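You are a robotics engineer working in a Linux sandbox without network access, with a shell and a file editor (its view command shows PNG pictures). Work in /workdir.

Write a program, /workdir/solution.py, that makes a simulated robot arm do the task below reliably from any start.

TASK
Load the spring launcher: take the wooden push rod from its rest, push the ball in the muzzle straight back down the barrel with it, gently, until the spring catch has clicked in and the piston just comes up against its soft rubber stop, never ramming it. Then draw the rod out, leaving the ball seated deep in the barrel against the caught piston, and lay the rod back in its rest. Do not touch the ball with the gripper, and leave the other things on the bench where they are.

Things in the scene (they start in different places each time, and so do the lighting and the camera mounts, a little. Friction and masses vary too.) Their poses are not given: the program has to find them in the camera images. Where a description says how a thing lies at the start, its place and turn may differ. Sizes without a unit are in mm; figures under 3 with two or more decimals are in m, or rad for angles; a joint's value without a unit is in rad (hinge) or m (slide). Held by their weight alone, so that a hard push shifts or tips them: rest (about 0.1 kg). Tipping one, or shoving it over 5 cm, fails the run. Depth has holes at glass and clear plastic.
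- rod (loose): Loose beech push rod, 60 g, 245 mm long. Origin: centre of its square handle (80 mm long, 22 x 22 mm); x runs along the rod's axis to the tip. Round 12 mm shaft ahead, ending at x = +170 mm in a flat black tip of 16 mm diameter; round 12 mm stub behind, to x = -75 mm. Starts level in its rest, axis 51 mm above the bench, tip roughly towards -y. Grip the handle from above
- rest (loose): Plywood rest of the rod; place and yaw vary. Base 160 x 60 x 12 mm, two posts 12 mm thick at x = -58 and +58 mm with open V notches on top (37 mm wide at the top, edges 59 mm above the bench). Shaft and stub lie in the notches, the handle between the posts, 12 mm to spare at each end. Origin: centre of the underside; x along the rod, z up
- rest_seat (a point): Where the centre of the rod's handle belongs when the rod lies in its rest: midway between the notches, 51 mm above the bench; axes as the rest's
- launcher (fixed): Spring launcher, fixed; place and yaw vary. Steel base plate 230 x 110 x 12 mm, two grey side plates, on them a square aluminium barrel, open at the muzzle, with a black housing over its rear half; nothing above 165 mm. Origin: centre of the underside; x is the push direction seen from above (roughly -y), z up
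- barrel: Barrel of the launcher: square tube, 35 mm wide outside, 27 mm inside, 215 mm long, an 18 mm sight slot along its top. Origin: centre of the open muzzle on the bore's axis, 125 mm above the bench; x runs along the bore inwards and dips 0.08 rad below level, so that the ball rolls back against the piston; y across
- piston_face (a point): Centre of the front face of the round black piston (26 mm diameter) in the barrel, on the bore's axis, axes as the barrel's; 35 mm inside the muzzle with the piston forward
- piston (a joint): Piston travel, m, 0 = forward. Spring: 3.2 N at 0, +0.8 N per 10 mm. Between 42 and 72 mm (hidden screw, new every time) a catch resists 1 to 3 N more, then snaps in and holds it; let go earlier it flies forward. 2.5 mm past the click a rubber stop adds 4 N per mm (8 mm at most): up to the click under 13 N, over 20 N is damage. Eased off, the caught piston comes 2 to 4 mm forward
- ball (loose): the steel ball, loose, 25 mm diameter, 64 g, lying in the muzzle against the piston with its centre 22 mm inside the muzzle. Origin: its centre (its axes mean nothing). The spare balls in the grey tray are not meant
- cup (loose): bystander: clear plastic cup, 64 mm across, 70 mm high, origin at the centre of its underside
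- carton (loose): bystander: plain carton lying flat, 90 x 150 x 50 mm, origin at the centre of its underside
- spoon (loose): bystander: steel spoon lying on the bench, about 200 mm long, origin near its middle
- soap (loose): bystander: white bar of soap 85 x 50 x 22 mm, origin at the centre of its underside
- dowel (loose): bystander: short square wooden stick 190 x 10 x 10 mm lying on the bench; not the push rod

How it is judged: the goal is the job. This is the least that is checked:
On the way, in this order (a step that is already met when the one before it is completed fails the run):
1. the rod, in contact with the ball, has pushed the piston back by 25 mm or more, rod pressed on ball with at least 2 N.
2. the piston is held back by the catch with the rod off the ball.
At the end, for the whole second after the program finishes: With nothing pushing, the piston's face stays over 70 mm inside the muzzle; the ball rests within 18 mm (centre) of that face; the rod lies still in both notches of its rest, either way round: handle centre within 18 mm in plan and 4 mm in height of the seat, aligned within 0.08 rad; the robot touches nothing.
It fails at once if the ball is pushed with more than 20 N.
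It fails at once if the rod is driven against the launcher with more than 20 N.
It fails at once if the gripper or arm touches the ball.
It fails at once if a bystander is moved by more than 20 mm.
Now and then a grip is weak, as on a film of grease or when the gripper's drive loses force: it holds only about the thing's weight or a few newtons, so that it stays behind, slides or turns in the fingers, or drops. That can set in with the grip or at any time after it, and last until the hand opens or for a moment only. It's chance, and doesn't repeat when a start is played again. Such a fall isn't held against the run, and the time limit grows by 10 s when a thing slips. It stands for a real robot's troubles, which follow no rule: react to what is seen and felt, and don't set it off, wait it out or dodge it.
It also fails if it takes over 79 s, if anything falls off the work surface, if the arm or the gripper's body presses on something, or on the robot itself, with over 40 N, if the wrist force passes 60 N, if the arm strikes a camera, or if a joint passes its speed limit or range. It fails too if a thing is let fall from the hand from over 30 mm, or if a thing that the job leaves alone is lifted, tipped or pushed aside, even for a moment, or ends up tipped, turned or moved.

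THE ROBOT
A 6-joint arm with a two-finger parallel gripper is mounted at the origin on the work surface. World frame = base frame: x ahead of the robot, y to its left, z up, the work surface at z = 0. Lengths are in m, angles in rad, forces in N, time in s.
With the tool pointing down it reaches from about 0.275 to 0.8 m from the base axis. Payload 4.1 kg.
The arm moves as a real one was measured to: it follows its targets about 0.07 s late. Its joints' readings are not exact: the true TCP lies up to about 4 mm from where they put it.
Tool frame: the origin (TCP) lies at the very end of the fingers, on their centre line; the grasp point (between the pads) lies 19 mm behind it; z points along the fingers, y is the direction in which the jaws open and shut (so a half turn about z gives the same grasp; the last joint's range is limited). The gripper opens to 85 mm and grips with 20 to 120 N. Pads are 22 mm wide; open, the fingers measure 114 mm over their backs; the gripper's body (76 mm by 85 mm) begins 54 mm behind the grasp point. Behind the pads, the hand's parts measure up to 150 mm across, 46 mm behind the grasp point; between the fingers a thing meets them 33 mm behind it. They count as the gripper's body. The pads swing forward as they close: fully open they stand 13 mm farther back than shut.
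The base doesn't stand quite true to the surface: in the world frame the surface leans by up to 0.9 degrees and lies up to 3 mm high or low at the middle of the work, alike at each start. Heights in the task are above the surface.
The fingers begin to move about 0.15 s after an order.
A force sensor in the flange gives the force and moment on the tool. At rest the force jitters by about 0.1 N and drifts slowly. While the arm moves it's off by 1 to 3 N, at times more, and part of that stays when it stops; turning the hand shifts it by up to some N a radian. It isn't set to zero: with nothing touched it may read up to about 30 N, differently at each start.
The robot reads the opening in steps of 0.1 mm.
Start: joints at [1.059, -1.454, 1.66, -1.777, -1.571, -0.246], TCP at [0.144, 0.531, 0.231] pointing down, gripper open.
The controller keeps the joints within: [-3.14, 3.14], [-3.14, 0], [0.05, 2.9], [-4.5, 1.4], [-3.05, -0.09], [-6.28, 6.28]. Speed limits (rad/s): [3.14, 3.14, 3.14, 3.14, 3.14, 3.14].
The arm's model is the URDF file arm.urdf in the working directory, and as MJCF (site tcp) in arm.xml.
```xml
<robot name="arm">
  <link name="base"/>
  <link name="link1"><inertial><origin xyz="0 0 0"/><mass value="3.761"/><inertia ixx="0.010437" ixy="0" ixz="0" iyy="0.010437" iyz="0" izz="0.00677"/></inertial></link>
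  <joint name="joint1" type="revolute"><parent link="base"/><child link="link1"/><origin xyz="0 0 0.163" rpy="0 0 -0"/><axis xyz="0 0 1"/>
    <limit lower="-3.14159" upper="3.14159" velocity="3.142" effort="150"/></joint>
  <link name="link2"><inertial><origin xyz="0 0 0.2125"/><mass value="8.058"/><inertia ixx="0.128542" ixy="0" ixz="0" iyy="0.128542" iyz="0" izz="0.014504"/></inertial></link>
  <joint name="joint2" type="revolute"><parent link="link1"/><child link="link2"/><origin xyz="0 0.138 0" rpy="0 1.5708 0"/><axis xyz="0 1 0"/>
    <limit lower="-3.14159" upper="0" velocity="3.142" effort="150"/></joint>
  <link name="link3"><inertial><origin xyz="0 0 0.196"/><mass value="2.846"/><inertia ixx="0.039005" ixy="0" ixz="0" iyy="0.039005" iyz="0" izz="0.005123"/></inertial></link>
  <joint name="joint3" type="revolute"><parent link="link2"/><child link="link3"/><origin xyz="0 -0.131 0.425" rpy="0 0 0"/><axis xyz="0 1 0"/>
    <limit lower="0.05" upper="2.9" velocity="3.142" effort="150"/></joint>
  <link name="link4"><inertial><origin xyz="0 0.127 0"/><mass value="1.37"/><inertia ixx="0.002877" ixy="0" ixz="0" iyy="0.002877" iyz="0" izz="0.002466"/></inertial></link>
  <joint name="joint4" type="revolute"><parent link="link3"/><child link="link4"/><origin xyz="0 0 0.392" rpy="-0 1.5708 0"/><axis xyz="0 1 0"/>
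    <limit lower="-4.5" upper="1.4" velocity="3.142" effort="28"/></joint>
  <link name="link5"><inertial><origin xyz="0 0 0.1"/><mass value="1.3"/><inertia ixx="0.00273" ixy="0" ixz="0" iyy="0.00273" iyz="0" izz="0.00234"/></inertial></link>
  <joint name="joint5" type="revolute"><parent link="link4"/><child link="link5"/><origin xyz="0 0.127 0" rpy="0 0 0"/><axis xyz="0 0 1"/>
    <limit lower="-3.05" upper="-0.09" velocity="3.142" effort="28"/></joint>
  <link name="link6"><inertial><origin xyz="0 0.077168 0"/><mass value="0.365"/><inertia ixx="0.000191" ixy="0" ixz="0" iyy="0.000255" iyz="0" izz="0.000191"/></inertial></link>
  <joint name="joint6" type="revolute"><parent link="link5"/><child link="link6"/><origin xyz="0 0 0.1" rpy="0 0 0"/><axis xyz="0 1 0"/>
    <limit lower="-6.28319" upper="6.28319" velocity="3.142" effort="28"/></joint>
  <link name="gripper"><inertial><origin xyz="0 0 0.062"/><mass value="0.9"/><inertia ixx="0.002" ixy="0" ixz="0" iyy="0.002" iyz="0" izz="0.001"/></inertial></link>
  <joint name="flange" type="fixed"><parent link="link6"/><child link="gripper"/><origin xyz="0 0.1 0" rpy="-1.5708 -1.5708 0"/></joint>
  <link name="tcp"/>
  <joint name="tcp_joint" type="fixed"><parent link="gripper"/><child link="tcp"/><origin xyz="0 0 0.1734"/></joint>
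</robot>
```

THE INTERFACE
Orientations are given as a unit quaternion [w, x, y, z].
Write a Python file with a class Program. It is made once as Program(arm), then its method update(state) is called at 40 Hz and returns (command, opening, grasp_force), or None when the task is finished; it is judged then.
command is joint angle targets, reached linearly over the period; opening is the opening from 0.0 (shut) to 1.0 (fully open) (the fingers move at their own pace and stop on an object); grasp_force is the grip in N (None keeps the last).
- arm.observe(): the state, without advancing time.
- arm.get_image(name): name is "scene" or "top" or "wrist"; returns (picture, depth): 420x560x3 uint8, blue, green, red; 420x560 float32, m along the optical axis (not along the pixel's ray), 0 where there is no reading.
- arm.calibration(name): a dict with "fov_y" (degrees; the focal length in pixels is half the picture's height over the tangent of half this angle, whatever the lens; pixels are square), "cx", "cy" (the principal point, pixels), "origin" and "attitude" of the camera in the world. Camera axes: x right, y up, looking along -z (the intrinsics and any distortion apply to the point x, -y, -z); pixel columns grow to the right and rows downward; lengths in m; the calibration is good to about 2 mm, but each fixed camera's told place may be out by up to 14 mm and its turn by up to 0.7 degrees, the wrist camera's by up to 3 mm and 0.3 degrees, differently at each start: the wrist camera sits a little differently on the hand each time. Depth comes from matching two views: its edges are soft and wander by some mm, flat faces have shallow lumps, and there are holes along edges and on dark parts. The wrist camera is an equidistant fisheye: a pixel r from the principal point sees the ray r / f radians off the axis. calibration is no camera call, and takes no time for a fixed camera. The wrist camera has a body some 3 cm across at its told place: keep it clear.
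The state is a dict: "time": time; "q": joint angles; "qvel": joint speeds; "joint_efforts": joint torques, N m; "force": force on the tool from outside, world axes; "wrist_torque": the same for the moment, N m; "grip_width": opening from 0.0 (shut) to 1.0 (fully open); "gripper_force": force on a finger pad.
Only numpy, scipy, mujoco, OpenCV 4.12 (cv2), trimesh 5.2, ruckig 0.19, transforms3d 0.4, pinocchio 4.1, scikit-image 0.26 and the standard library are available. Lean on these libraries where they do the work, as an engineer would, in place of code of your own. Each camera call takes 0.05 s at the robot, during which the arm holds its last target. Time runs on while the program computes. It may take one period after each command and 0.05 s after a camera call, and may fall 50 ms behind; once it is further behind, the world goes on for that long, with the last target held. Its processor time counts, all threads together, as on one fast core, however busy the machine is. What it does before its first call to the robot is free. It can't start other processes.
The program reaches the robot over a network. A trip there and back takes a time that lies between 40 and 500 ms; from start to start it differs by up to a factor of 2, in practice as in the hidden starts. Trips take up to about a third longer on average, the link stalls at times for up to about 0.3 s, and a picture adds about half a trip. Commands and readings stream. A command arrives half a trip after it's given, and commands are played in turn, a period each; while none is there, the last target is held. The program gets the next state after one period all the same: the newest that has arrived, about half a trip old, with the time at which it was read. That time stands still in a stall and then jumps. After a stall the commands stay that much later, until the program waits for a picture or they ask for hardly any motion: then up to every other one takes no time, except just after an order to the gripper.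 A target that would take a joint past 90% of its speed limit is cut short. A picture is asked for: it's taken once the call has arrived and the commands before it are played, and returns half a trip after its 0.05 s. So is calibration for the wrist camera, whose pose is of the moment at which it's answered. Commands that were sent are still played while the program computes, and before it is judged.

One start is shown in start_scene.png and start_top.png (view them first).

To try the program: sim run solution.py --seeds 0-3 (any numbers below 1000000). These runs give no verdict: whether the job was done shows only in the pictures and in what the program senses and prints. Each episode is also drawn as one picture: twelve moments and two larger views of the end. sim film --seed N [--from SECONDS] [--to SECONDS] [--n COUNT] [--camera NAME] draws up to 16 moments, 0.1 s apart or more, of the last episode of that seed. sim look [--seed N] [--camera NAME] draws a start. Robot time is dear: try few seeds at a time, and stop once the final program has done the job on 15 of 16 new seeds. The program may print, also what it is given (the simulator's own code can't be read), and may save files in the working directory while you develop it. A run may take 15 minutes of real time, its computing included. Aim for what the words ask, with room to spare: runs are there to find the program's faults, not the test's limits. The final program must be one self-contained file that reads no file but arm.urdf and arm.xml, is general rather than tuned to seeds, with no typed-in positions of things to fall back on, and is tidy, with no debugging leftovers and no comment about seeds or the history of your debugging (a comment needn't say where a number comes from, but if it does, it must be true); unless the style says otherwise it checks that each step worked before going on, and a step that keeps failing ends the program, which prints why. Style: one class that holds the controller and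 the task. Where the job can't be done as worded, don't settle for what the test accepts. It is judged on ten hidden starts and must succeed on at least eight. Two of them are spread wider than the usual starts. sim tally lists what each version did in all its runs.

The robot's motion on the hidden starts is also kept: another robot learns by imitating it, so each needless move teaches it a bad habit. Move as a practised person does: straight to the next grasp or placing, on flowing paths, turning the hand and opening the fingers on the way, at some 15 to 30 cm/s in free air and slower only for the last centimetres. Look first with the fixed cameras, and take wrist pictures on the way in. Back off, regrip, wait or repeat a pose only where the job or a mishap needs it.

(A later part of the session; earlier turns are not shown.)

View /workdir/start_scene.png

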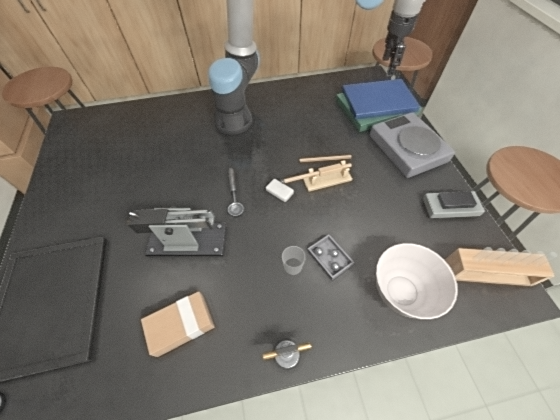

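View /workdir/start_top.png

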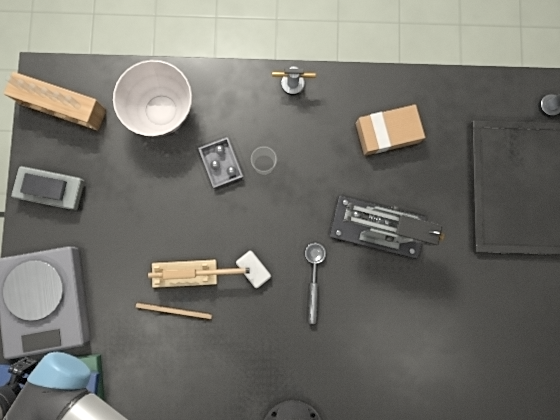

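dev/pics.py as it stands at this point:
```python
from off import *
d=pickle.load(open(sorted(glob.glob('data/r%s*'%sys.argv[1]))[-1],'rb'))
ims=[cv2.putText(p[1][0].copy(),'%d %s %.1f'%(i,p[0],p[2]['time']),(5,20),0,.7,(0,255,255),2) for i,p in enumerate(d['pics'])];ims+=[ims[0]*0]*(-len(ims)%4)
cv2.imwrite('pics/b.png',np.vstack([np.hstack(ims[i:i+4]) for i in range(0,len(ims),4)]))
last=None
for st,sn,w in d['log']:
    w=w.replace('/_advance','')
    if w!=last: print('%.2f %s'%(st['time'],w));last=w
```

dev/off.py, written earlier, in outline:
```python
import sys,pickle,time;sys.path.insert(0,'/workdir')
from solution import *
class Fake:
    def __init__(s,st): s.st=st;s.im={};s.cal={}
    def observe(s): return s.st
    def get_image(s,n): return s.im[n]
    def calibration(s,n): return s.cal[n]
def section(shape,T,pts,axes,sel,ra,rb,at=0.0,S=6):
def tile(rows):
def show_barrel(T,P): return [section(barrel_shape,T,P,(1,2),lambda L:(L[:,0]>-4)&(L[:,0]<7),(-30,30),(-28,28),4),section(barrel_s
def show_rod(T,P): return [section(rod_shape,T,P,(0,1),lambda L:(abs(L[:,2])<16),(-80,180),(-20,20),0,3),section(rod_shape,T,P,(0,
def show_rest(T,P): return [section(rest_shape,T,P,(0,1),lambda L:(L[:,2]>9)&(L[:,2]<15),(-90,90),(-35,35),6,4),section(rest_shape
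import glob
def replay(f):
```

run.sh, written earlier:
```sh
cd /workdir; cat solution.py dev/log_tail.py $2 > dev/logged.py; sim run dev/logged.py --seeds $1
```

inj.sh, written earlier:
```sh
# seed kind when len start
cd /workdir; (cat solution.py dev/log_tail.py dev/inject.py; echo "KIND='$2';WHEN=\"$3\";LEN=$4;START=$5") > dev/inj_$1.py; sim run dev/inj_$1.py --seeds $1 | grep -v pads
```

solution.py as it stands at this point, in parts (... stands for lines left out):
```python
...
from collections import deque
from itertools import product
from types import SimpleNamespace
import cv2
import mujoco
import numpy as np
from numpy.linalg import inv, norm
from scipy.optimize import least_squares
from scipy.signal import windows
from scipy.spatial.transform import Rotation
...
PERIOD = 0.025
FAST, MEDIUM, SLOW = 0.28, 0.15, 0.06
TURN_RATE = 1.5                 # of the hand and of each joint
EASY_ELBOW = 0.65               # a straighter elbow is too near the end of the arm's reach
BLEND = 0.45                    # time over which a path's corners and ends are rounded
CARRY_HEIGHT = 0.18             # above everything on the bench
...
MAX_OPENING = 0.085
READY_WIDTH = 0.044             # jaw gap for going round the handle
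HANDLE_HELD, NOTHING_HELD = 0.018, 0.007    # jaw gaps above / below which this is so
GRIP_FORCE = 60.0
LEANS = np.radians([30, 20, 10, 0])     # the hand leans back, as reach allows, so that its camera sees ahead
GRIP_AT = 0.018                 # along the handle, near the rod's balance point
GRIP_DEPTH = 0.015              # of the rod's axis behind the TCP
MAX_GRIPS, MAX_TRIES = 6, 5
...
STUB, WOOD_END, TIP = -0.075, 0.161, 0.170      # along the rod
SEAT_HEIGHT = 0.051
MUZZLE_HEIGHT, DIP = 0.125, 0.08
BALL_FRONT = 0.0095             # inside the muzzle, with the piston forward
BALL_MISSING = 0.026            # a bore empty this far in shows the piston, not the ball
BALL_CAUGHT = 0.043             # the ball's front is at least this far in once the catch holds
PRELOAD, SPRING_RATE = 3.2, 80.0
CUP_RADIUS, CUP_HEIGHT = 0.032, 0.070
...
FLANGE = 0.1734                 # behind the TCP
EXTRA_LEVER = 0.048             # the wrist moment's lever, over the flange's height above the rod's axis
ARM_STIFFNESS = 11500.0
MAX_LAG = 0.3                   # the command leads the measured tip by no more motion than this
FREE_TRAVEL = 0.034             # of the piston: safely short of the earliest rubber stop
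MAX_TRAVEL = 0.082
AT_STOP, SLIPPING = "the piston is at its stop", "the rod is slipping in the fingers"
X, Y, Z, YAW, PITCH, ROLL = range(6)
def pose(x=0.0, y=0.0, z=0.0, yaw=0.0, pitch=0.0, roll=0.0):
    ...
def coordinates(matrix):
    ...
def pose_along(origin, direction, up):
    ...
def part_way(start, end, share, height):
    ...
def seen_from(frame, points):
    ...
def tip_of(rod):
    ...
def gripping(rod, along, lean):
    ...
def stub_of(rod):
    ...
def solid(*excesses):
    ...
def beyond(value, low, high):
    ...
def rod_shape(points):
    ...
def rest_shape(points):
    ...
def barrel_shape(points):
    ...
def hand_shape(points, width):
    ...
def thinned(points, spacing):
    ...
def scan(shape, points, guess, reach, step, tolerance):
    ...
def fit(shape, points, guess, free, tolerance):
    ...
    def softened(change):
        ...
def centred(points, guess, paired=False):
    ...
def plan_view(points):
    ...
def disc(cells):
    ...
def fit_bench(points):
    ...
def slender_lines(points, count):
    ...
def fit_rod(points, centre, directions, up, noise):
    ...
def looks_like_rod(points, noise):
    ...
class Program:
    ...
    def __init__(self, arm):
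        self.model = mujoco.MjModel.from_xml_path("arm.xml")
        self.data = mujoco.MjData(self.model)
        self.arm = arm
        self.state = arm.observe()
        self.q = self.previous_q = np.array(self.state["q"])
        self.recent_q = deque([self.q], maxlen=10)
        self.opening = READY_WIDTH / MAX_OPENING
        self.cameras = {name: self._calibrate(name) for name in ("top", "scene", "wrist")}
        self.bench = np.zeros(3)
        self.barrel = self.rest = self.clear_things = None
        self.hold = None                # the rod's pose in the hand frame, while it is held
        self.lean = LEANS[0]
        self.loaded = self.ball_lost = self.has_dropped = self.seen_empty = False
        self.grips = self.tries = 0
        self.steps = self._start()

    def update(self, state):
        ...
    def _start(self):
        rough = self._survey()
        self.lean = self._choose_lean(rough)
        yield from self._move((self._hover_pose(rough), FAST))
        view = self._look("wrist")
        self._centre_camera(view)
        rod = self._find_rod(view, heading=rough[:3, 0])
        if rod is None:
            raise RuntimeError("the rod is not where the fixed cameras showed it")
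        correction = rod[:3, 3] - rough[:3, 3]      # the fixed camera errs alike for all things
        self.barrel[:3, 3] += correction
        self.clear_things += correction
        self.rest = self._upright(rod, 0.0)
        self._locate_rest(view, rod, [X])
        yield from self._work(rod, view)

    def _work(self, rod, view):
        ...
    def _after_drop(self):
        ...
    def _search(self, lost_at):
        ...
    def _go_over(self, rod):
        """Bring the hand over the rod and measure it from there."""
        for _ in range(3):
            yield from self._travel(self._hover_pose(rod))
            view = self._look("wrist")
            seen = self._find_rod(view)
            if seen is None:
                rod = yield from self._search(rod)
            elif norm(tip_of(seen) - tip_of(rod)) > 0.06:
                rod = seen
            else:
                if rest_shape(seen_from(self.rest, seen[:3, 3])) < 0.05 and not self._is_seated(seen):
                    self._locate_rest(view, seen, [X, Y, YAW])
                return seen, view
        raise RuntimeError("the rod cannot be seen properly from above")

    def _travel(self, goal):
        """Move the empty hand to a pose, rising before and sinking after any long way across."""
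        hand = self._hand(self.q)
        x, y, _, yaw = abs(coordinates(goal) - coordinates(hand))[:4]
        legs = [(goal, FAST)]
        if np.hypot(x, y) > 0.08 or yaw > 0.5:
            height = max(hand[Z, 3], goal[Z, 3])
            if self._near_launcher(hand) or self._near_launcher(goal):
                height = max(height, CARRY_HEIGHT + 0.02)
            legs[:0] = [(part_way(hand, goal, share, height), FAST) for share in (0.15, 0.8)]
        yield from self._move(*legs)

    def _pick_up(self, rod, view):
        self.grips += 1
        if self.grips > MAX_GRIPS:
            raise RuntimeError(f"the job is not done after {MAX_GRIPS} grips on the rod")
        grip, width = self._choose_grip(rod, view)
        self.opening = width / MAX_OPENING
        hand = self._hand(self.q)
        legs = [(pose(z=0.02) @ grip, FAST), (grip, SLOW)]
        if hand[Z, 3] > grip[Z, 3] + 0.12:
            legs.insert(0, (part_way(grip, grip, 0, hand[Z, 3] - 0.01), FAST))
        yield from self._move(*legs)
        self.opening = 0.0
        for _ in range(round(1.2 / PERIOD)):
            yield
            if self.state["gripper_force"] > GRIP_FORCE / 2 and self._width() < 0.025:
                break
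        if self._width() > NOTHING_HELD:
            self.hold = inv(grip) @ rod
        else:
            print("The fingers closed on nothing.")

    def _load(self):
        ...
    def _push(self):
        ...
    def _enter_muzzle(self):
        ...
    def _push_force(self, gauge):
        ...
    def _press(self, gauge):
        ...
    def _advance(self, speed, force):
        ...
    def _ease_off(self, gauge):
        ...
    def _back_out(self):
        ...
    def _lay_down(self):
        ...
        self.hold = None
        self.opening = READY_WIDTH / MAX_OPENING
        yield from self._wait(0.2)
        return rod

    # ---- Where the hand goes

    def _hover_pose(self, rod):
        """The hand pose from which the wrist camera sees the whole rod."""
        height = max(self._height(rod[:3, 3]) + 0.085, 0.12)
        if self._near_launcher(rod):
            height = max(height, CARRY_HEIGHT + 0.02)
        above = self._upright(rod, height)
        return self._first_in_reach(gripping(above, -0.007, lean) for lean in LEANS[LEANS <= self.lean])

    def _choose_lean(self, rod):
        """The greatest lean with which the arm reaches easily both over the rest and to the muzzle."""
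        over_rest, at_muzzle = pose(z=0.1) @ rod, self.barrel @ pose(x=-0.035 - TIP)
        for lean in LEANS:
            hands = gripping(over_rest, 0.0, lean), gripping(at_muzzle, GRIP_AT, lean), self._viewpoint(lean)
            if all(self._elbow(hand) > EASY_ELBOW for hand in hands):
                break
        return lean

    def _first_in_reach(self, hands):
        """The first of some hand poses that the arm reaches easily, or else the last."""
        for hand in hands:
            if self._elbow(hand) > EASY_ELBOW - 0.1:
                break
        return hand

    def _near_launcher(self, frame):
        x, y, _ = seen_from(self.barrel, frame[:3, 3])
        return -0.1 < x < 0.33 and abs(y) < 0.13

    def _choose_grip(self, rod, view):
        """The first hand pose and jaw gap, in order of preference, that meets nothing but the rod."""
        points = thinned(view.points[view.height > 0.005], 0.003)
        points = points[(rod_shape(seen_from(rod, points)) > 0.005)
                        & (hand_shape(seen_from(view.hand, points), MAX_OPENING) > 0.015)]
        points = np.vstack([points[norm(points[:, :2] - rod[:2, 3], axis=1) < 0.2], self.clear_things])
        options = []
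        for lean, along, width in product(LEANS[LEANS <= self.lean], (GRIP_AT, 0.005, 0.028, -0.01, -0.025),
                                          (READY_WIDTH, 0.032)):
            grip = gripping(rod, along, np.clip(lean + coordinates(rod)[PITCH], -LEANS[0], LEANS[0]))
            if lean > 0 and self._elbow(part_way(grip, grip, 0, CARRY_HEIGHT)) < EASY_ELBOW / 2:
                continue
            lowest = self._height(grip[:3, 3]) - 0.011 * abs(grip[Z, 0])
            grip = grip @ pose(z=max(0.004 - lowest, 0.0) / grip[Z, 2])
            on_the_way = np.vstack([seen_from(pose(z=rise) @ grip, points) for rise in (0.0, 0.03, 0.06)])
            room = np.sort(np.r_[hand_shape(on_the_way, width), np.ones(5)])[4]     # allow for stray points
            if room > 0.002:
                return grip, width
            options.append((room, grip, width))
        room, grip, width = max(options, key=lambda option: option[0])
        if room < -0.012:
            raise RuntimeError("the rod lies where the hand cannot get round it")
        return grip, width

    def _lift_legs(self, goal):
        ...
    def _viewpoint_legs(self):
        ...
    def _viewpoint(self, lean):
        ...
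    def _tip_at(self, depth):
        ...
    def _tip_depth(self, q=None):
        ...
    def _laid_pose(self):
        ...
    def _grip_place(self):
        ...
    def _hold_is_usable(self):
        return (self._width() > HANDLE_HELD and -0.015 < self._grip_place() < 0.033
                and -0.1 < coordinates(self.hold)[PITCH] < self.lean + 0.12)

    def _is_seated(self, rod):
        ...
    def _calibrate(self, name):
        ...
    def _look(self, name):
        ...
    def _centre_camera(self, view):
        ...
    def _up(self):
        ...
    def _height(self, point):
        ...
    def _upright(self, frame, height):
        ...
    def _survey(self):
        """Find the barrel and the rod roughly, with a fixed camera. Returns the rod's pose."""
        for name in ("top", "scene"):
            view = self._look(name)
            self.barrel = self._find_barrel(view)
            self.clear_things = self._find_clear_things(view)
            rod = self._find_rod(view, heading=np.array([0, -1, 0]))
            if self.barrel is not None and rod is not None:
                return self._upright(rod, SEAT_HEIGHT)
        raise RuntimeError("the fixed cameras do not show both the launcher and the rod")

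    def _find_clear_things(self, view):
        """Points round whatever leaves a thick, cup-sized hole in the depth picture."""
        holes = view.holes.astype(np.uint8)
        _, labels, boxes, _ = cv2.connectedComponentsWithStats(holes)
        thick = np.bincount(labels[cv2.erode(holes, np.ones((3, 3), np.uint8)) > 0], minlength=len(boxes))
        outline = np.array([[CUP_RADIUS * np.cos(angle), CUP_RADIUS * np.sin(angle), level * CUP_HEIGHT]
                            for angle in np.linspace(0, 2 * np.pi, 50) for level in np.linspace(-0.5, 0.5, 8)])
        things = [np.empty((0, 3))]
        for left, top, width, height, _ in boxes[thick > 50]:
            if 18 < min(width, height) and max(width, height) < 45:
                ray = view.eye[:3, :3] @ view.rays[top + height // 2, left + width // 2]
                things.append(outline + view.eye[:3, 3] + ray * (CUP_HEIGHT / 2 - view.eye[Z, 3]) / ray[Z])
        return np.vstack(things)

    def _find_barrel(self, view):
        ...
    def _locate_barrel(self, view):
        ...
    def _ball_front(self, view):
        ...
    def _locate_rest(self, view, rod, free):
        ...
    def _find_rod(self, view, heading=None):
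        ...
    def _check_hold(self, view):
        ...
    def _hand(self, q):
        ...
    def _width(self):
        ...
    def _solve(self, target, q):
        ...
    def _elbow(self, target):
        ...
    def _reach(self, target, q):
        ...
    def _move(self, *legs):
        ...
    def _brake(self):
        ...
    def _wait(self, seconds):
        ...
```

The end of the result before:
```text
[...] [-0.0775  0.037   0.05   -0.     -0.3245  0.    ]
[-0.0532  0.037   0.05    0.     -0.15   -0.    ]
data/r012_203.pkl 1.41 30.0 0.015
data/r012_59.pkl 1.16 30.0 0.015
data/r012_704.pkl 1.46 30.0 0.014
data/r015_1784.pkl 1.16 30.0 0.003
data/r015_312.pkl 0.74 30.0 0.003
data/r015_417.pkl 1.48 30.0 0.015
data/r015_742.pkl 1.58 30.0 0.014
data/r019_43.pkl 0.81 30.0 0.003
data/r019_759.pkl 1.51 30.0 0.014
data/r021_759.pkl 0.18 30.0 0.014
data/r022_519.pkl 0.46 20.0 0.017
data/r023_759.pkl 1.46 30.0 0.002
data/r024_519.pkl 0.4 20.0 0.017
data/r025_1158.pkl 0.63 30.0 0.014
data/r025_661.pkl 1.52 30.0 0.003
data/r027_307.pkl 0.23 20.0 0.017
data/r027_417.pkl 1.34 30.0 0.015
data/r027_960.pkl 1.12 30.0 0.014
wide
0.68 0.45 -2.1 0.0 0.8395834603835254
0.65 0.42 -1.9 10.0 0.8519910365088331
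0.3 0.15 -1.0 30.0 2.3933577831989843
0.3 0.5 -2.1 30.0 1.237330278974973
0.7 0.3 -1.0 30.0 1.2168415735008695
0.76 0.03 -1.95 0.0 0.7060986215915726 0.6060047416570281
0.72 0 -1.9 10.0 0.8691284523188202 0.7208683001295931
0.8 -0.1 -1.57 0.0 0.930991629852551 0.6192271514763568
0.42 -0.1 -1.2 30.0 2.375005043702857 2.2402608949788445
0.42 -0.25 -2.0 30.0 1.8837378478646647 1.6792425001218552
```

```bash
cd /workdir; echo "EASY_ELBOW=2.5" > dev/lean0.py; (sh dev/run.sh 16 dev/lean0.py | grep -v pads > /tmp/a) &
sleep 3; sh dev/inj.sh 10 drop "'_ease_off' in w and s.count()>24" 10 0 > /tmp/b &
sleep 3; sh dev/inj.sh 15 drop "'_lay_down' in w and s.count()>42" 10 0 > /tmp/c ; wait; cat /tmp/a /tmp/b /tmp/c
```

```text
seed 16: ran (23.03 s, 0.33 s of it while the program computed)
  peaks (forces smoothed over 0.04 s; joint_speed as a share of its limit): {'wrist_N': 10.67, 'joint_speed': 0.35}
  printed:
    /workdir/data/r030_868.pkl
    rod [ 0.5925  0.3204  0.0478 -1.2464  0.0267  0.    ]
    rod [ 0.5979  0.3366  0.0531 -1.2473 -0.0023  0.0109]
    rest [-0.007  0.     0.    -0.     0.    -0.   ] 2370
    hold [ 0.0009 -0.0015 -0.0002 -0.      0.002  -0.    ]
    barrel [ 0.0024  0.0031 -0.      0.0108  0.      0.    ] 0.12475774062266287 442 508
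    front 0.010560630346420673
    stop [ 0.0712 11.9694 10.0573  2.0028  1.0198  0.0509  1.0719] True
    hold [ 0.0001 -0.0001 -0.0001  0.     -0.0013  0.    ]
    barrel [-0.0002  0.0002 -0.0002  0.001   0.      0.    ] 0.12482143411670168 478 507
    front 0.07720746448795342
    hold [ 0.0002 -0.     -0.      0.      0.0006  0.    ]
    rest [-0.0013 -0.0001  0.      0.      0.0001  0.0006] 1296
    rod [ 0.5942  0.3435  0.0531 -1.2422 -0.0009  0.0098]
    Done: the launcher is loaded and the rod lies in its rest.
seed 16 drawn, picture: /workdir/pics/film_31_16.png
1 run
seed 10: ran (28.41 s, 0.51 s of it while the program computed)
  peaks (forces smoothed over 0.04 s; joint_speed as a share of its limit): {'wrist_N': 10.7, 'joint_speed': 0.46}
  printed:
    /workdir/data/r030_519.pkl
    rod [ 0.4302  0.386   0.0476 -1.3382  0.042  -0.    ]
    rod [ 0.4287  0.3988  0.0474 -1.3372 -0.002   0.0112]
    rest [-0.0085  0.      0.      0.      0.      0.    ] 1635
    hold [-0.0006 -0.0007 -0.0001 -0.     -0.0009 -0.    ]
    barrel [0.0112 0.0061 0.0013 0.0344 0.     0.    ] 0.12539248691070554 246 248
    front 0.010400321604341768
    stop [ 0.0696 11.4954 10.7805  1.9075  1.161   0.0492  0.8195] True
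    INJECT 15.8 _start/_work/_load/_push/_ease_off
    The rod has slipped out of the fingers.
    rod [ 0.7479  0.1854  0.0396 -1.8118 -0.4833  0.01  ]
    rod [ 0.749   0.1861  0.0402 -1.8164 -0.4784  0.012 ]
    hold [-0.0003 -0.0012 -0.0004  0.     -0.0026  0.    ]
    barrel [ 0.0006  0.0001  0.0004 -0.0004  0.      0.    ] 0.12537067291804826 287 295
    front 0.07676544371328936
    hold [ 0.0003 -0.      0.0001  0.     -0.0003  0.    ]
    rest [0.0003 0.0008 0.0007 0.0013 0.0006 0.0054] 4374
    rod [ 0.4265  0.4064  0.0481 -1.3295 -0.001   0.0108]
    Done: the launcher is loaded and the rod lies in its rest.
seed 10 drawn, picture: /workdir/pics/film_32_10.png
1 run
seed 15: ran (25.59 s, 0.37 s of it while the program computed)
  peaks (forces smoothed over 0.04 s; joint_speed as a share of its limit): {'wrist_N': 9.29, 'joint_speed': 0.43}
  printed:
    /workdir/data/r030_307.pkl
    rod [ 0.6142  0.3386  0.0477 -1.8998  0.0577  0.    ]
    rod [ 0.6231  0.3488  0.0542 -1.9063  0.0109  0.0085]
    rest [-0.0077  0.      0.      0.      0.     -0.    ] 1670
    hold [ 0.0008 -0.0008 -0.0004  0.     -0.0025 -0.    ]
    barrel [ 0.0172 -0.0032  0.0016 -0.0057  0.     -0.    ] 0.12517181678303643 248 257
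    front 0.010289871561074717
    stop [0.0573 9.9481 8.0446 1.4306 1.0449 0.0353 0.7309] True
    hold [-0.0004  0.      0.      0.      0.0006  0.    ]
    barrel [ 0.0006  0.0002  0.0001 -0.0002  0.      0.    ] 0.12506093802482635 325 330
    front 0.062275807232746686
    INJECT 17.1083 _start/_work/_lay_down/_move
    The rod has slipped out of the fingers.
    rod [ 0.6914  0.3227  0.0201 -2.0181 -0.1133  0.0067]
    rest [ 0.0016 -0.0002  0.     -0.0032  0.     -0.0004] 3513
    hold [-0.0002  0.0006 -0.001   0.     -0.0035 -0.    ]
    rest [ 0.002   0.0007 -0.0003  0.      0.0007  0.0011] 1132
    rod [ 0.6253  0.3563  0.054  -1.903   0.0087  0.0081]
    Done: the launcher is loaded and the rod lies in its rest.
seed 15 drawn, picture: /workdir/pics/film_33_15.png
1 run
```

View /workdir/pics/film_32_10.png

```bash
cd /workdir; python3 dev/pics.py 030_307 >/dev/null; sim tally | tail -15
```

View /workdir/pics/b.png

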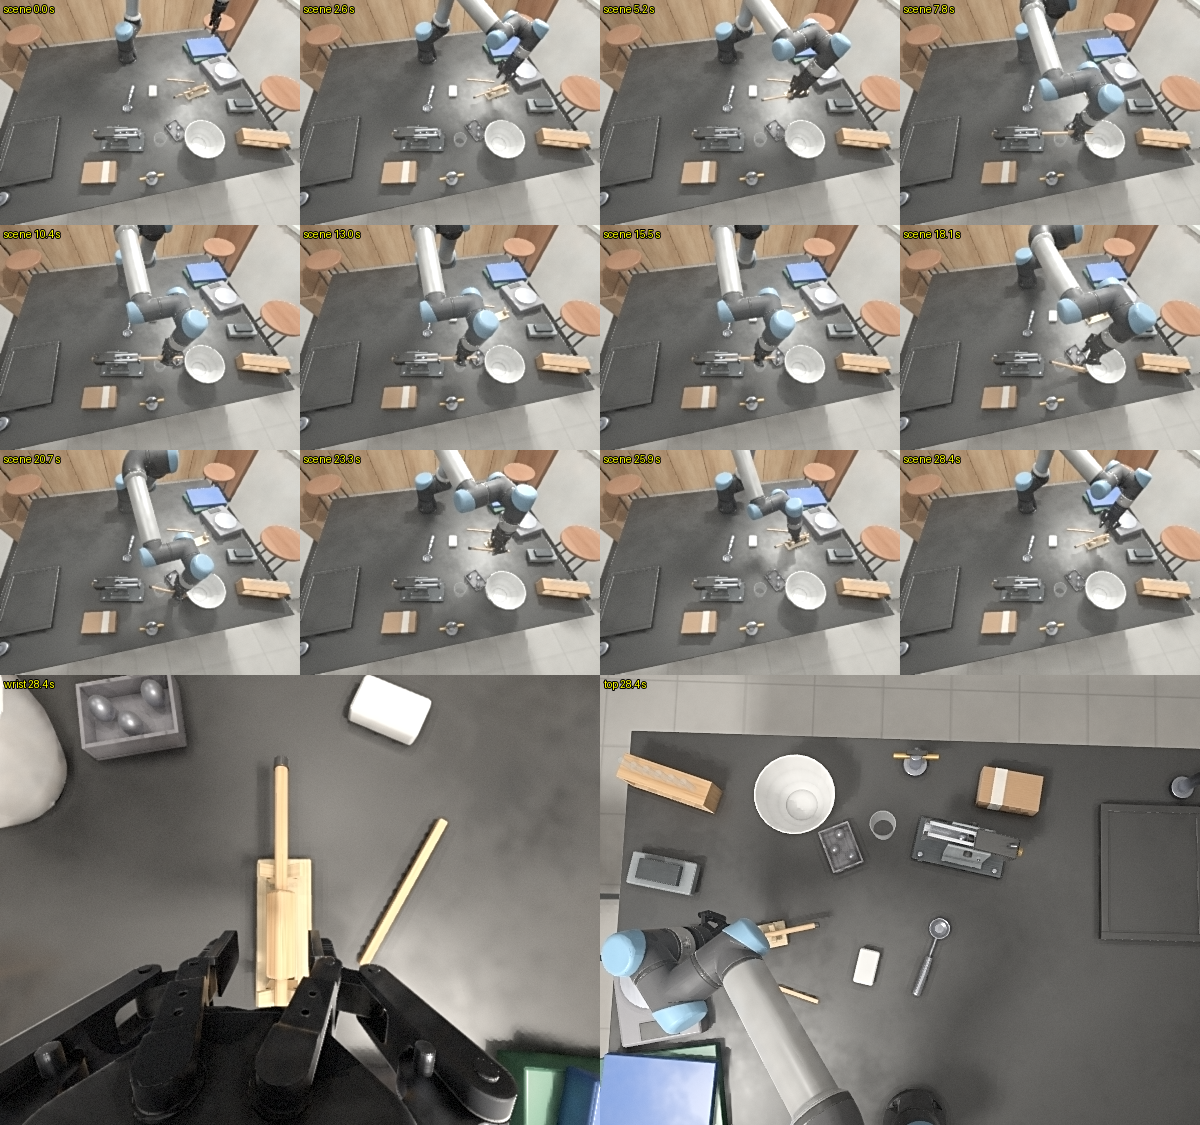

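```text
versions 1-6: 21 runs
version 7, dev/inj_9.py: 1 runs, on seeds 9; peak wrist force 2 N, highest fall 103 mm, largest shift of a thing to be left alone 0 mm
version 8, dev/inj_10.py: 1 runs, on seeds 10; peak wrist force 11 N, highest fall 0 mm, largest shift of a thing to be left alone 0 mm
version 9, dev/inj_9.py: 1 runs, on seeds 9; peak wrist force 11 N, highest fall 104 mm, largest shift of a thing to be left alone 0 mm
version 10, dev/inj_10.py: 1 runs, on seeds 10; peak wrist force 10 N, highest fall 26 mm, largest shift of a thing to be left alone 0 mm
version 11, dev/inj_11.py: 1 runs, on seeds 11; peak wrist force 9 N, highest fall 0 mm, largest shift of a thing to be left alone 0 mm
version 12, dev/inj_12.py: 1 runs, on seeds 12; peak wrist force 12 N, highest fall 0 mm, largest shift of a thing to be left alone 0 mm
version 13, dev/inj_15.py: 1 runs, on seeds 15; peak wrist force 10 N, highest fall 49 mm, largest shift of a thing to be left alone 0 mm
version 14, dev/inj_13.py: 1 runs, on seeds 13; peak wrist force 9 N, highest fall 77 mm, largest shift of a thing to be left alone 85 mm
version 15, dev/inj_14.py: 1 runs, on seeds 14; peak wrist force 14 N, highest fall 48 mm, largest shift of a thing to be left alone 0 mm
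version 16, dev/logged.py: 1 runs, on seeds 16; peak wrist force 11 N, highest fall 0 mm, largest shift of a thing to be left alone 0 mm
version 17, dev/inj_10.py: 1 runs, on seeds 10; peak wrist force 11 N, highest fall 18 mm, largest shift of a thing to be left alone 7 mm
version 18, dev/inj_15.py: 1 runs, on seeds 15; peak wrist force 9 N, highest fall 53 mm, largest shift of a thing to be left alone 99 mm
The program as it stands hasn't run.
```

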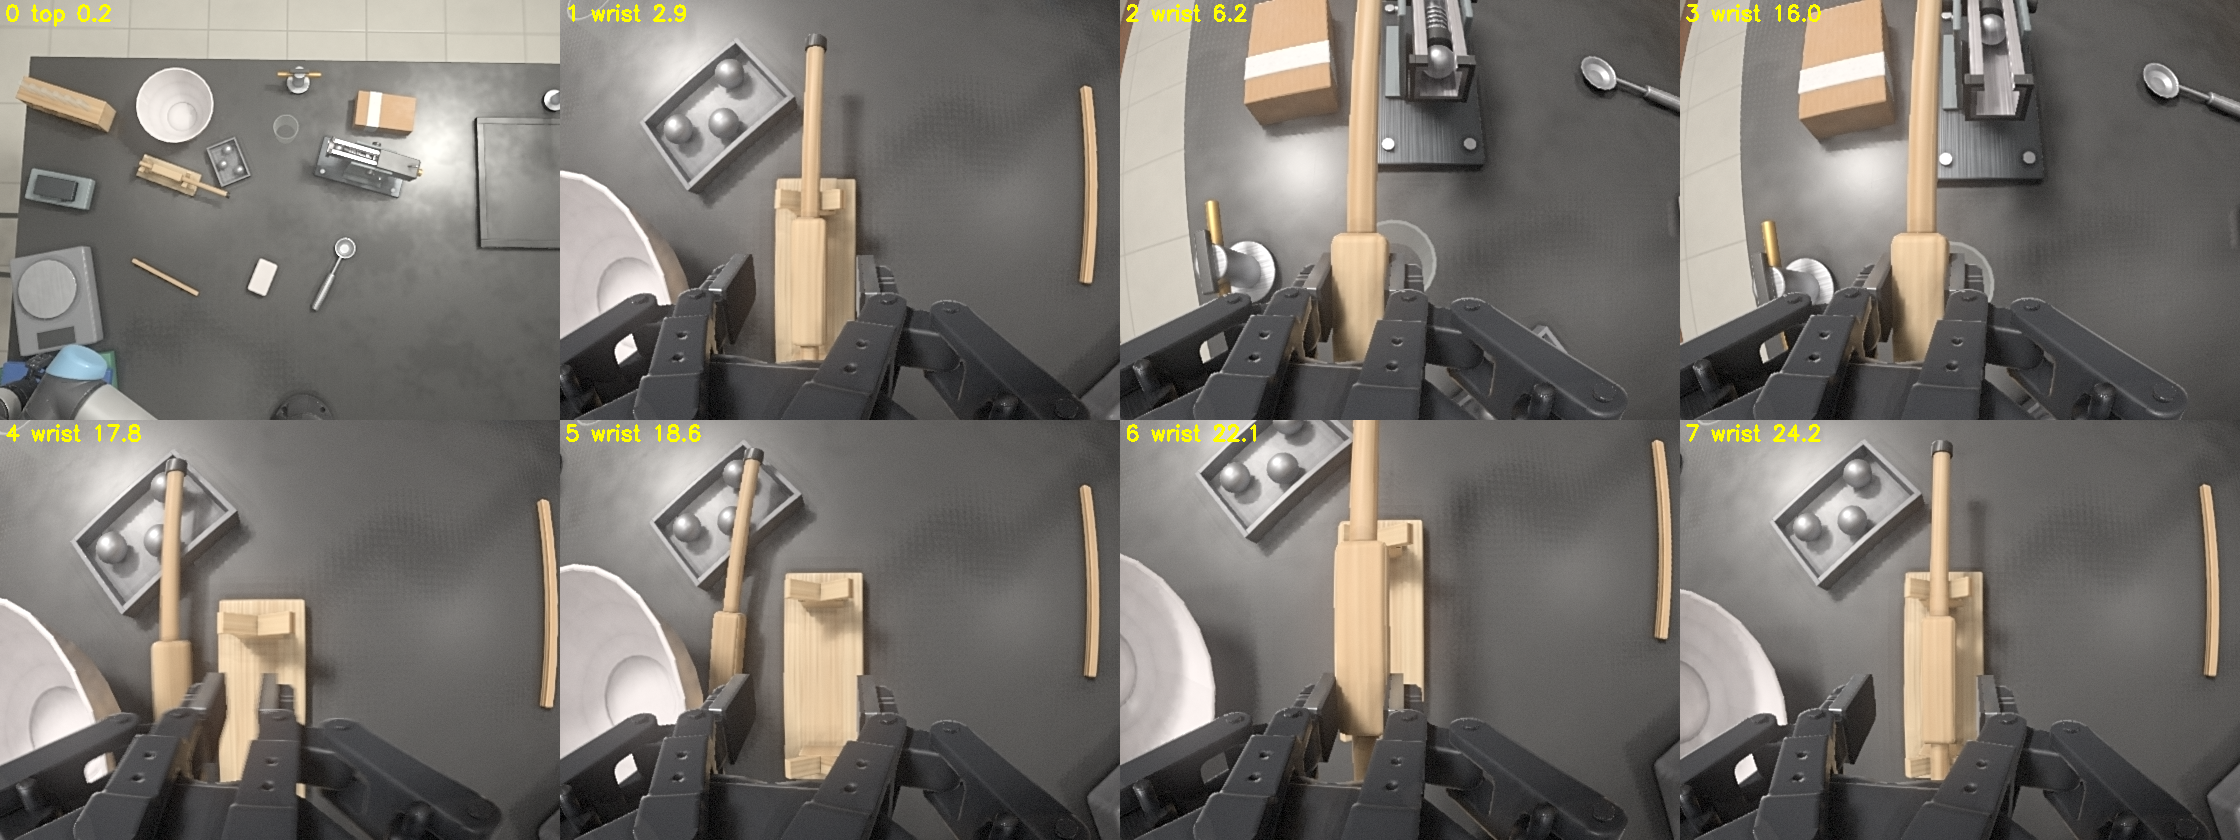

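```bash
cd /workdir; sim film --seed 15 --from 17 --to 23 --n 16 --camera scene; sim film --seed 15 --from 16.9 --to 25.5 --n 4 --camera top; sim tally --help
```

```text
picture: /workdir/pics/part_0_15.png
picture: /workdir/pics/part_1_15.png
usage: sim tally [-h] [program]

positional arguments:
  program

options:
  -h, --help  show this help message and exit
```

View /workdir/pics/part_0_15.png

View /workdir/pics/part_1_15.png

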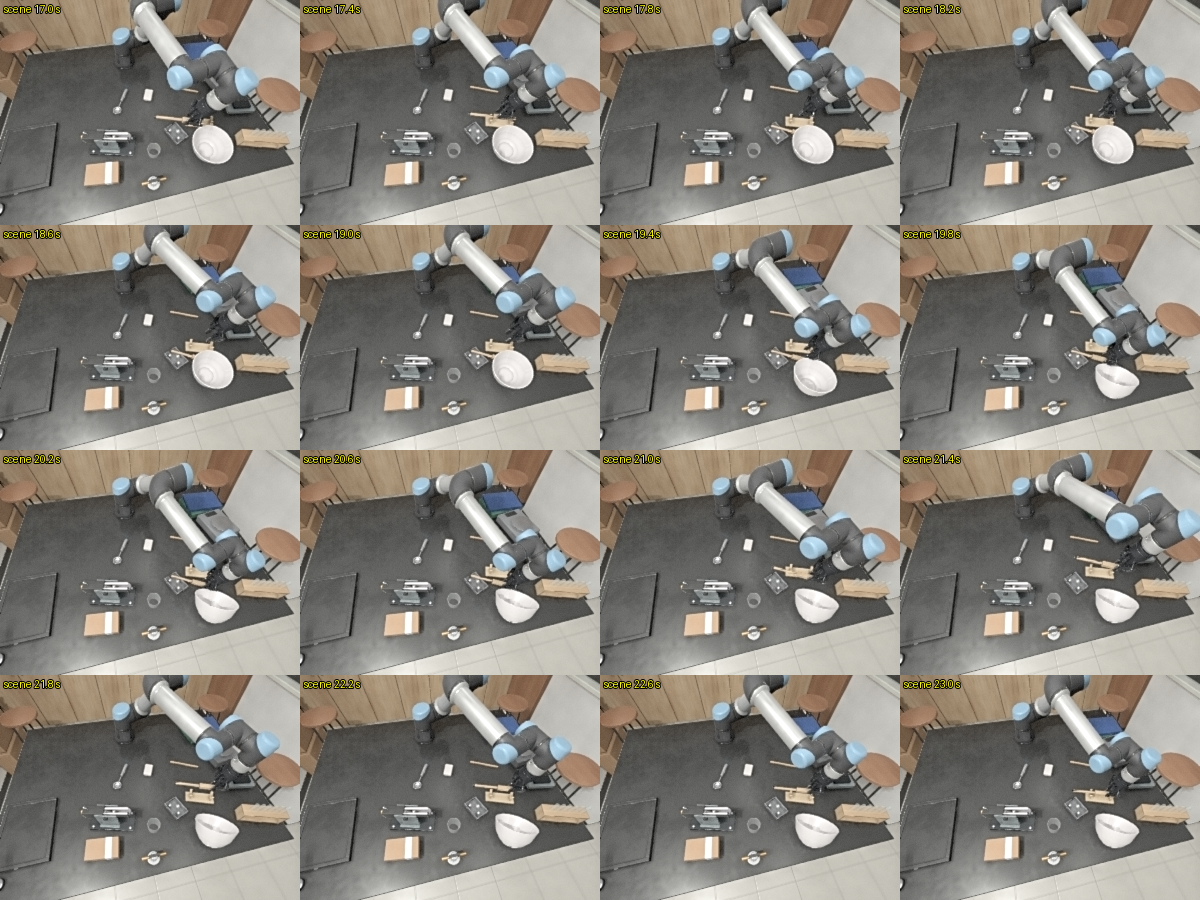

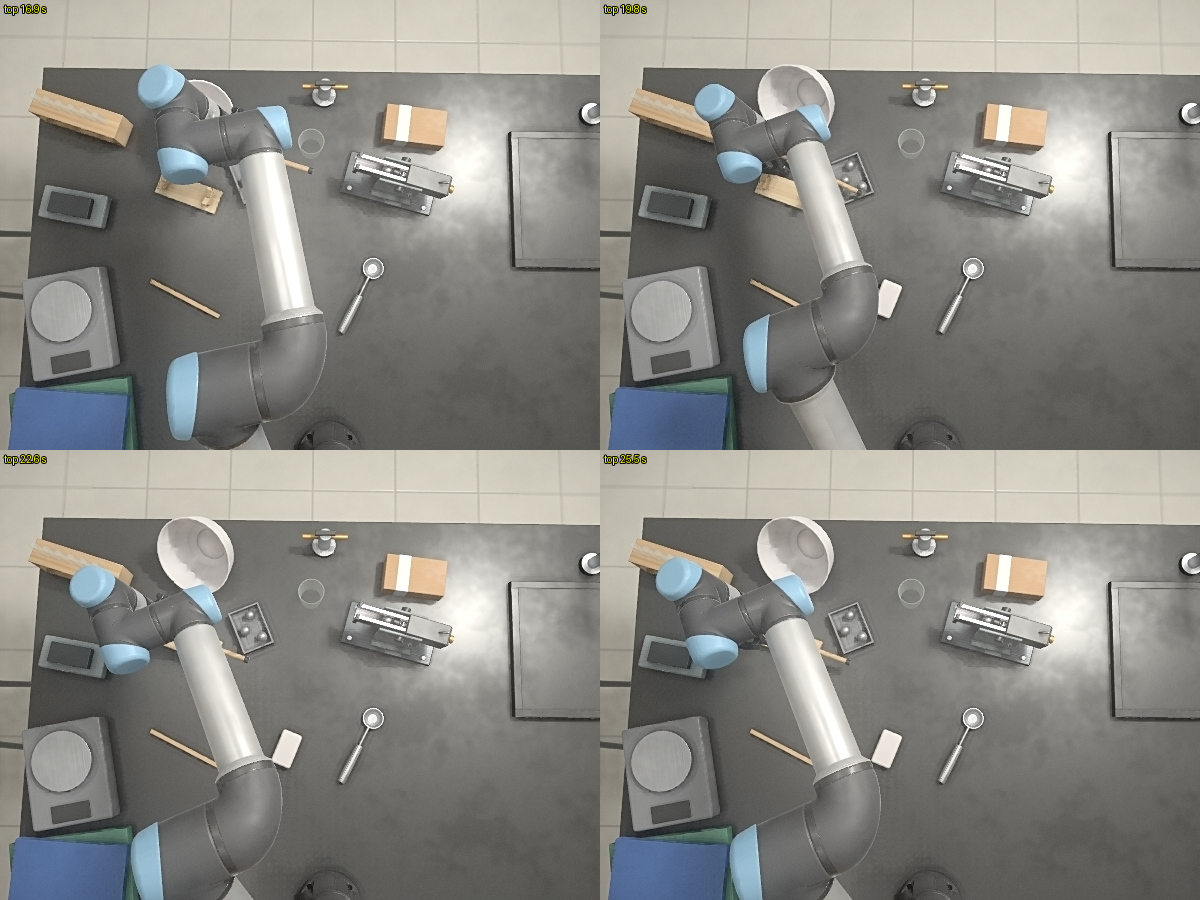

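```bash
cd /workdir; python3 - <<'E'
exec(open('/workdir/dev/ed.py').read())
s=s.replace("self.clear_things += correction","self.obstacles += correction").replace("self.rest = self.clear_things = None","self.rest = self.obstacles = None")
between("        for name in (\"top\", \"scene\"):\n            view","        raise RuntimeError(\"the fixed cameras do not",'''        for name in ("top", "scene"):
            view = self._look(name)
            self.barrel = self._find_barrel(view)
            rod = self._find_rod(view, heading=np.array([0, -1, 0]))
            if self.barrel is not None and rod is not None:
                rod = self._upright(rod, SEAT_HEIGHT)
                tall = thinned(view.points[(view.height > 0.035) & (view.height < 0.17)], 0.005)
                tall = tall[rod_shape(seen_from(rod, tall)) > 0.03]
                self.obstacles = np.vstack([tall, *self._find_clear_things(view)])
                return rod
''')
rep('"""Find the barrel and the rod roughly, with a fixed camera. Returns the rod\'s pose."""','"""Find the barrel, the rod and all tall things roughly, with a fixed camera. Returns the rod\'s pose."""')
rep("        things = [np.empty((0, 3))]\n","")
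rep("things.append(outline + view.eye[:3, 3] + ray * (CUP_HEIGHT / 2 - view.eye[Z, 3]) / ray[Z])\n        return np.vstack(things)\n","yield outline + view.eye[:3, 3] + ray * (CUP_HEIGHT / 2 - view.eye[Z, 3]) / ray[Z]\n")
between("    def _hover_pose(self","    def _choose_lean(",'''    def _hover_pose(self, rod):
        """The hand pose, clear of tall things, from which the wrist camera sees the whole rod."""
        lowest = max(self._height(rod[:3, 3]) + 0.085, 0.12)
        for height in lowest + np.arange(4) * 0.03:
            above = self._upright(rod, height)
            hand = self._first_in_reach(gripping(above, -0.007, lean) for lean in LEANS[LEANS <= self.lean])
            if hand_shape(seen_from(hand, self.obstacles), READY_WIDTH).min() > 0.02:
                break
        return hand

''')
between("    def _near_launcher(","    def _choose_grip(","")
rep('''        if np.hypot(x, y) > 0.08 or yaw > 0.5:
            height = max(hand[Z, 3], goal[Z, 3])
            if self._near_launcher(hand) or self._near_launcher(goal):
                height = max(height, CARRY_HEIGHT + 0.02)
''','''        if np.hypot(x, y) > 0.08 or yaw > 0.5:
            height = max(hand[Z, 3], goal[Z, 3], CARRY_HEIGHT + 0.01)
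''')
rep("elif norm(tip_of(seen) - tip_of(rod)) > 0.06:","elif norm(tip_of(seen) - tip_of(rod)) > 0.06 or abs(seen_from(rod, seen[:3, 3])[Y]) > 0.03:")
rep('''        points = np.vstack([points[norm(points[:, :2] - rod[:2, 3], axis=1) < 0.2], self.clear_things])
''','''        points = np.vstack([points, self.obstacles])
        points = points[norm(points[:, :2] - rod[:2, 3], axis=1) < 0.2]
''')
rep("for rise in (0.0, 0.03, 0.06)])","for rise in (0.0, 0.03, 0.06, 0.1)])")
rep("        if room < -0.012:","        if room < -0.005 and not self._is_seated(rod):")
rep('''        legs = [(pose(z=0.02) @ grip, FAST), (grip, SLOW)]
        if hand[Z, 3] > grip[Z, 3] + 0.12:
            legs.insert(0, (part_way(grip, grip, 0, hand[Z, 3] - 0.01), FAST))
        yield from self._move(*legs)
''','''        lined_up = pose(z=max(hand[Z, 3] - grip[Z, 3] - 0.045, 0.035)) @ grip
        yield from self._move((lined_up, FAST), (pose(z=0.015) @ grip, FAST), (grip, SLOW))
''')
rep("-0.015 < self._grip_place() < 0.033","-0.03 < self._grip_place() < 0.033")
save()
E
cat > dev/t8.py <<'E'
from off import *
import io,contextlib
for f in sorted(glob.glob('data/r*')):
    d,p,view=replay(f);a=p.arm;a.im['top']=d['pics'][0][1];p.bench=np.zeros(3);p.barrel=None;p.q=d['log'][0][1]['q']
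    with contextlib.redirect_stdout(io.StringIO()):
        rough=p._survey();p.lean=p._choose_lean(rough);h=p._hover_pose(rough);v=view(1);rod=p._find_rod(v,heading=rough[:3,0]);p.obstacles+=rod[:3,3]-rough[:3,3];p.rest=p._upright(rod,0)
    g,w=p._choose_grip(rod,v);room=np.sort(np.concatenate([hand_shape(seen_from(pose(z=r)@g,p.obstacles),w) for r in(0,.03,.06)]))[4]
    print(f,'hover',h[2,3].round(3),coordinates(inv(rod)@g)[[0,2,4]],w,'room',room.round(3),len(p.obstacles))
    for i in range(2,len(d['pics'])-1):
        if d['pics'][i][3]['hold'] is None and d['pics'][i+1][3]['hold'] is not None:
            v=view(i)
            with contextlib.redirect_stdout(io.StringIO()): rod=p._find_rod(v)
            try: g,w=p._choose_grip(rod,v);print('     regrip',coordinates(inv(rod)@g)[[0,2,4]],w)
            except RuntimeError as e: print('    ',e)
E
python3 dev/t8.py; sim tally dev/logged.py | head
```

```text
data/r012_203.pkl hover 0.123 [ 0.0255 -0.013  -0.5236] 0.044 room 0.201 8653
data/r012_59.pkl hover 0.123 [ 0.0255 -0.013  -0.5236] 0.044 room 0.151 9941
data/r012_704.pkl hover 0.123 [ 0.0255 -0.013  -0.5236] 0.044 room 0.152 9322
data/r015_1784.pkl hover 0.123 [ 0.0255 -0.013  -0.5236] 0.044 room 0.103 10056
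data/r015_312.pkl hover 0.123 [ 0.0255 -0.013  -0.5224] 0.044 room 0.088 9262
data/r015_417.pkl hover 0.123 [ 0.0255 -0.013  -0.5236] 0.044 room 0.13 9892
data/r015_742.pkl hover 0.123 [ 0.0255 -0.013  -0.5236] 0.044 room 0.096 9735
data/r019_43.pkl hover 0.123 [ 0.0255 -0.013  -0.5236] 0.044 room 0.196 9128
data/r019_759.pkl hover 0.123 [ 0.0255 -0.013  -0.5202] 0.044 room 0.128 8895
data/r021_759.pkl hover 0.123 [ 0.0254 -0.013  -0.5195] 0.044 room 0.128 8895
data/r022_519.pkl hover 0.122 [ 0.0231 -0.0141 -0.3462] 0.044 room 0.129 9993
data/r023_759.pkl hover 0.123 [ 0.0254 -0.013  -0.519 ] 0.044 room 0.128 8895
     regrip [ 0.0188 -0.0014 -0.5132] 0.044
data/r024_519.pkl hover 0.122 [ 0.0231 -0.0141 -0.3466] 0.044 room 0.129 9993
     regrip [ 0.0191 -0.003  -0.3452] 0.044
data/r025_1158.pkl hover 0.123 [ 0.0255 -0.013  -0.5236] 0.044 room 0.073 10087
     regrip [ 0.0255 -0.013  -0.5236] 0.044
data/r025_661.pkl hover 0.123 [ 0.0255 -0.013  -0.5236] 0.044 room 0.187 9012
     regrip [ 0.0255 -0.013  -0.5236] 0.044
data/r027_307.pkl hover 0.122 [ 0.0233 -0.014  -0.3607] 0.044 room 0.031 9238
data/r027_417.pkl hover 0.123 [ 0.0255 -0.013  -0.521 ] 0.044 room 0.191 9924
     regrip [ 0.021  -0.0063 -0.4439] 0.044
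data/r027_960.pkl hover 0.123 [ 0.0255 -0.013  -0.5236] 0.044 room 0.052 10078
     regrip [ 0.0208 -0.0059 -0.4482] 0.044
data/r030_307.pkl hover 0.122 [ 0.0233 -0.014  -0.3602] 0.044 room 0.031 9238
     the rod lies where the hand cannot get round it
data/r030_519.pkl hover 0.122 [ 0.0231 -0.0141 -0.3464] 0.044 room 0.129 9993
     regrip [ 0.0235 -0.0143  0.3034] 0.044
data/r030_868.pkl hover 0.123 [ 0.0255 -0.013  -0.5223] 0.044 room 0.05 9222
versions 1-6: 21 runs
version 7, dev/inj_9.py: 1 runs, on seeds 9; peak wrist force 2 N, highest fall 103 mm, largest shift of a thing to be left alone 0 mm
version 8, dev/inj_10.py: 1 runs, on seeds 10; peak wrist force 11 N, highest fall 0 mm, largest shift of a thing to be left alone 0 mm
version 9, dev/inj_9.py: 1 runs, on seeds 9; peak wrist force 11 N, highest fall 104 mm, largest shift of a thing to be left alone 0 mm
version 10, dev/inj_10.py: 1 runs, on seeds 10; peak wrist force 10 N, highest fall 26 mm, largest shift of a thing to be left alone 0 mm
version 11, dev/inj_11.py: 1 runs, on seeds 11; peak wrist force 9 N, highest fall 0 mm, largest shift of a thing to be left alone 0 mm
version 12, dev/inj_12.py: 1 runs, on seeds 12; peak wrist force 12 N, highest fall 0 mm, largest shift of a thing to be left alone 0 mm
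version 13, dev/inj_15.py: 1 runs, on seeds 15; peak wrist force 10 N, highest fall 49 mm, largest shift of a thing to be left alone 0 mm
version 14, dev/inj_13.py: 1 runs, on seeds 13; peak wrist force 9 N, highest fall 77 mm, largest shift of a thing to be left alone 85 mm
version 15, dev/inj_14.py: 1 runs, on seeds 14; peak wrist force 14 N, highest fall 48 mm, largest shift of a thing to be left alone 0 mm
```

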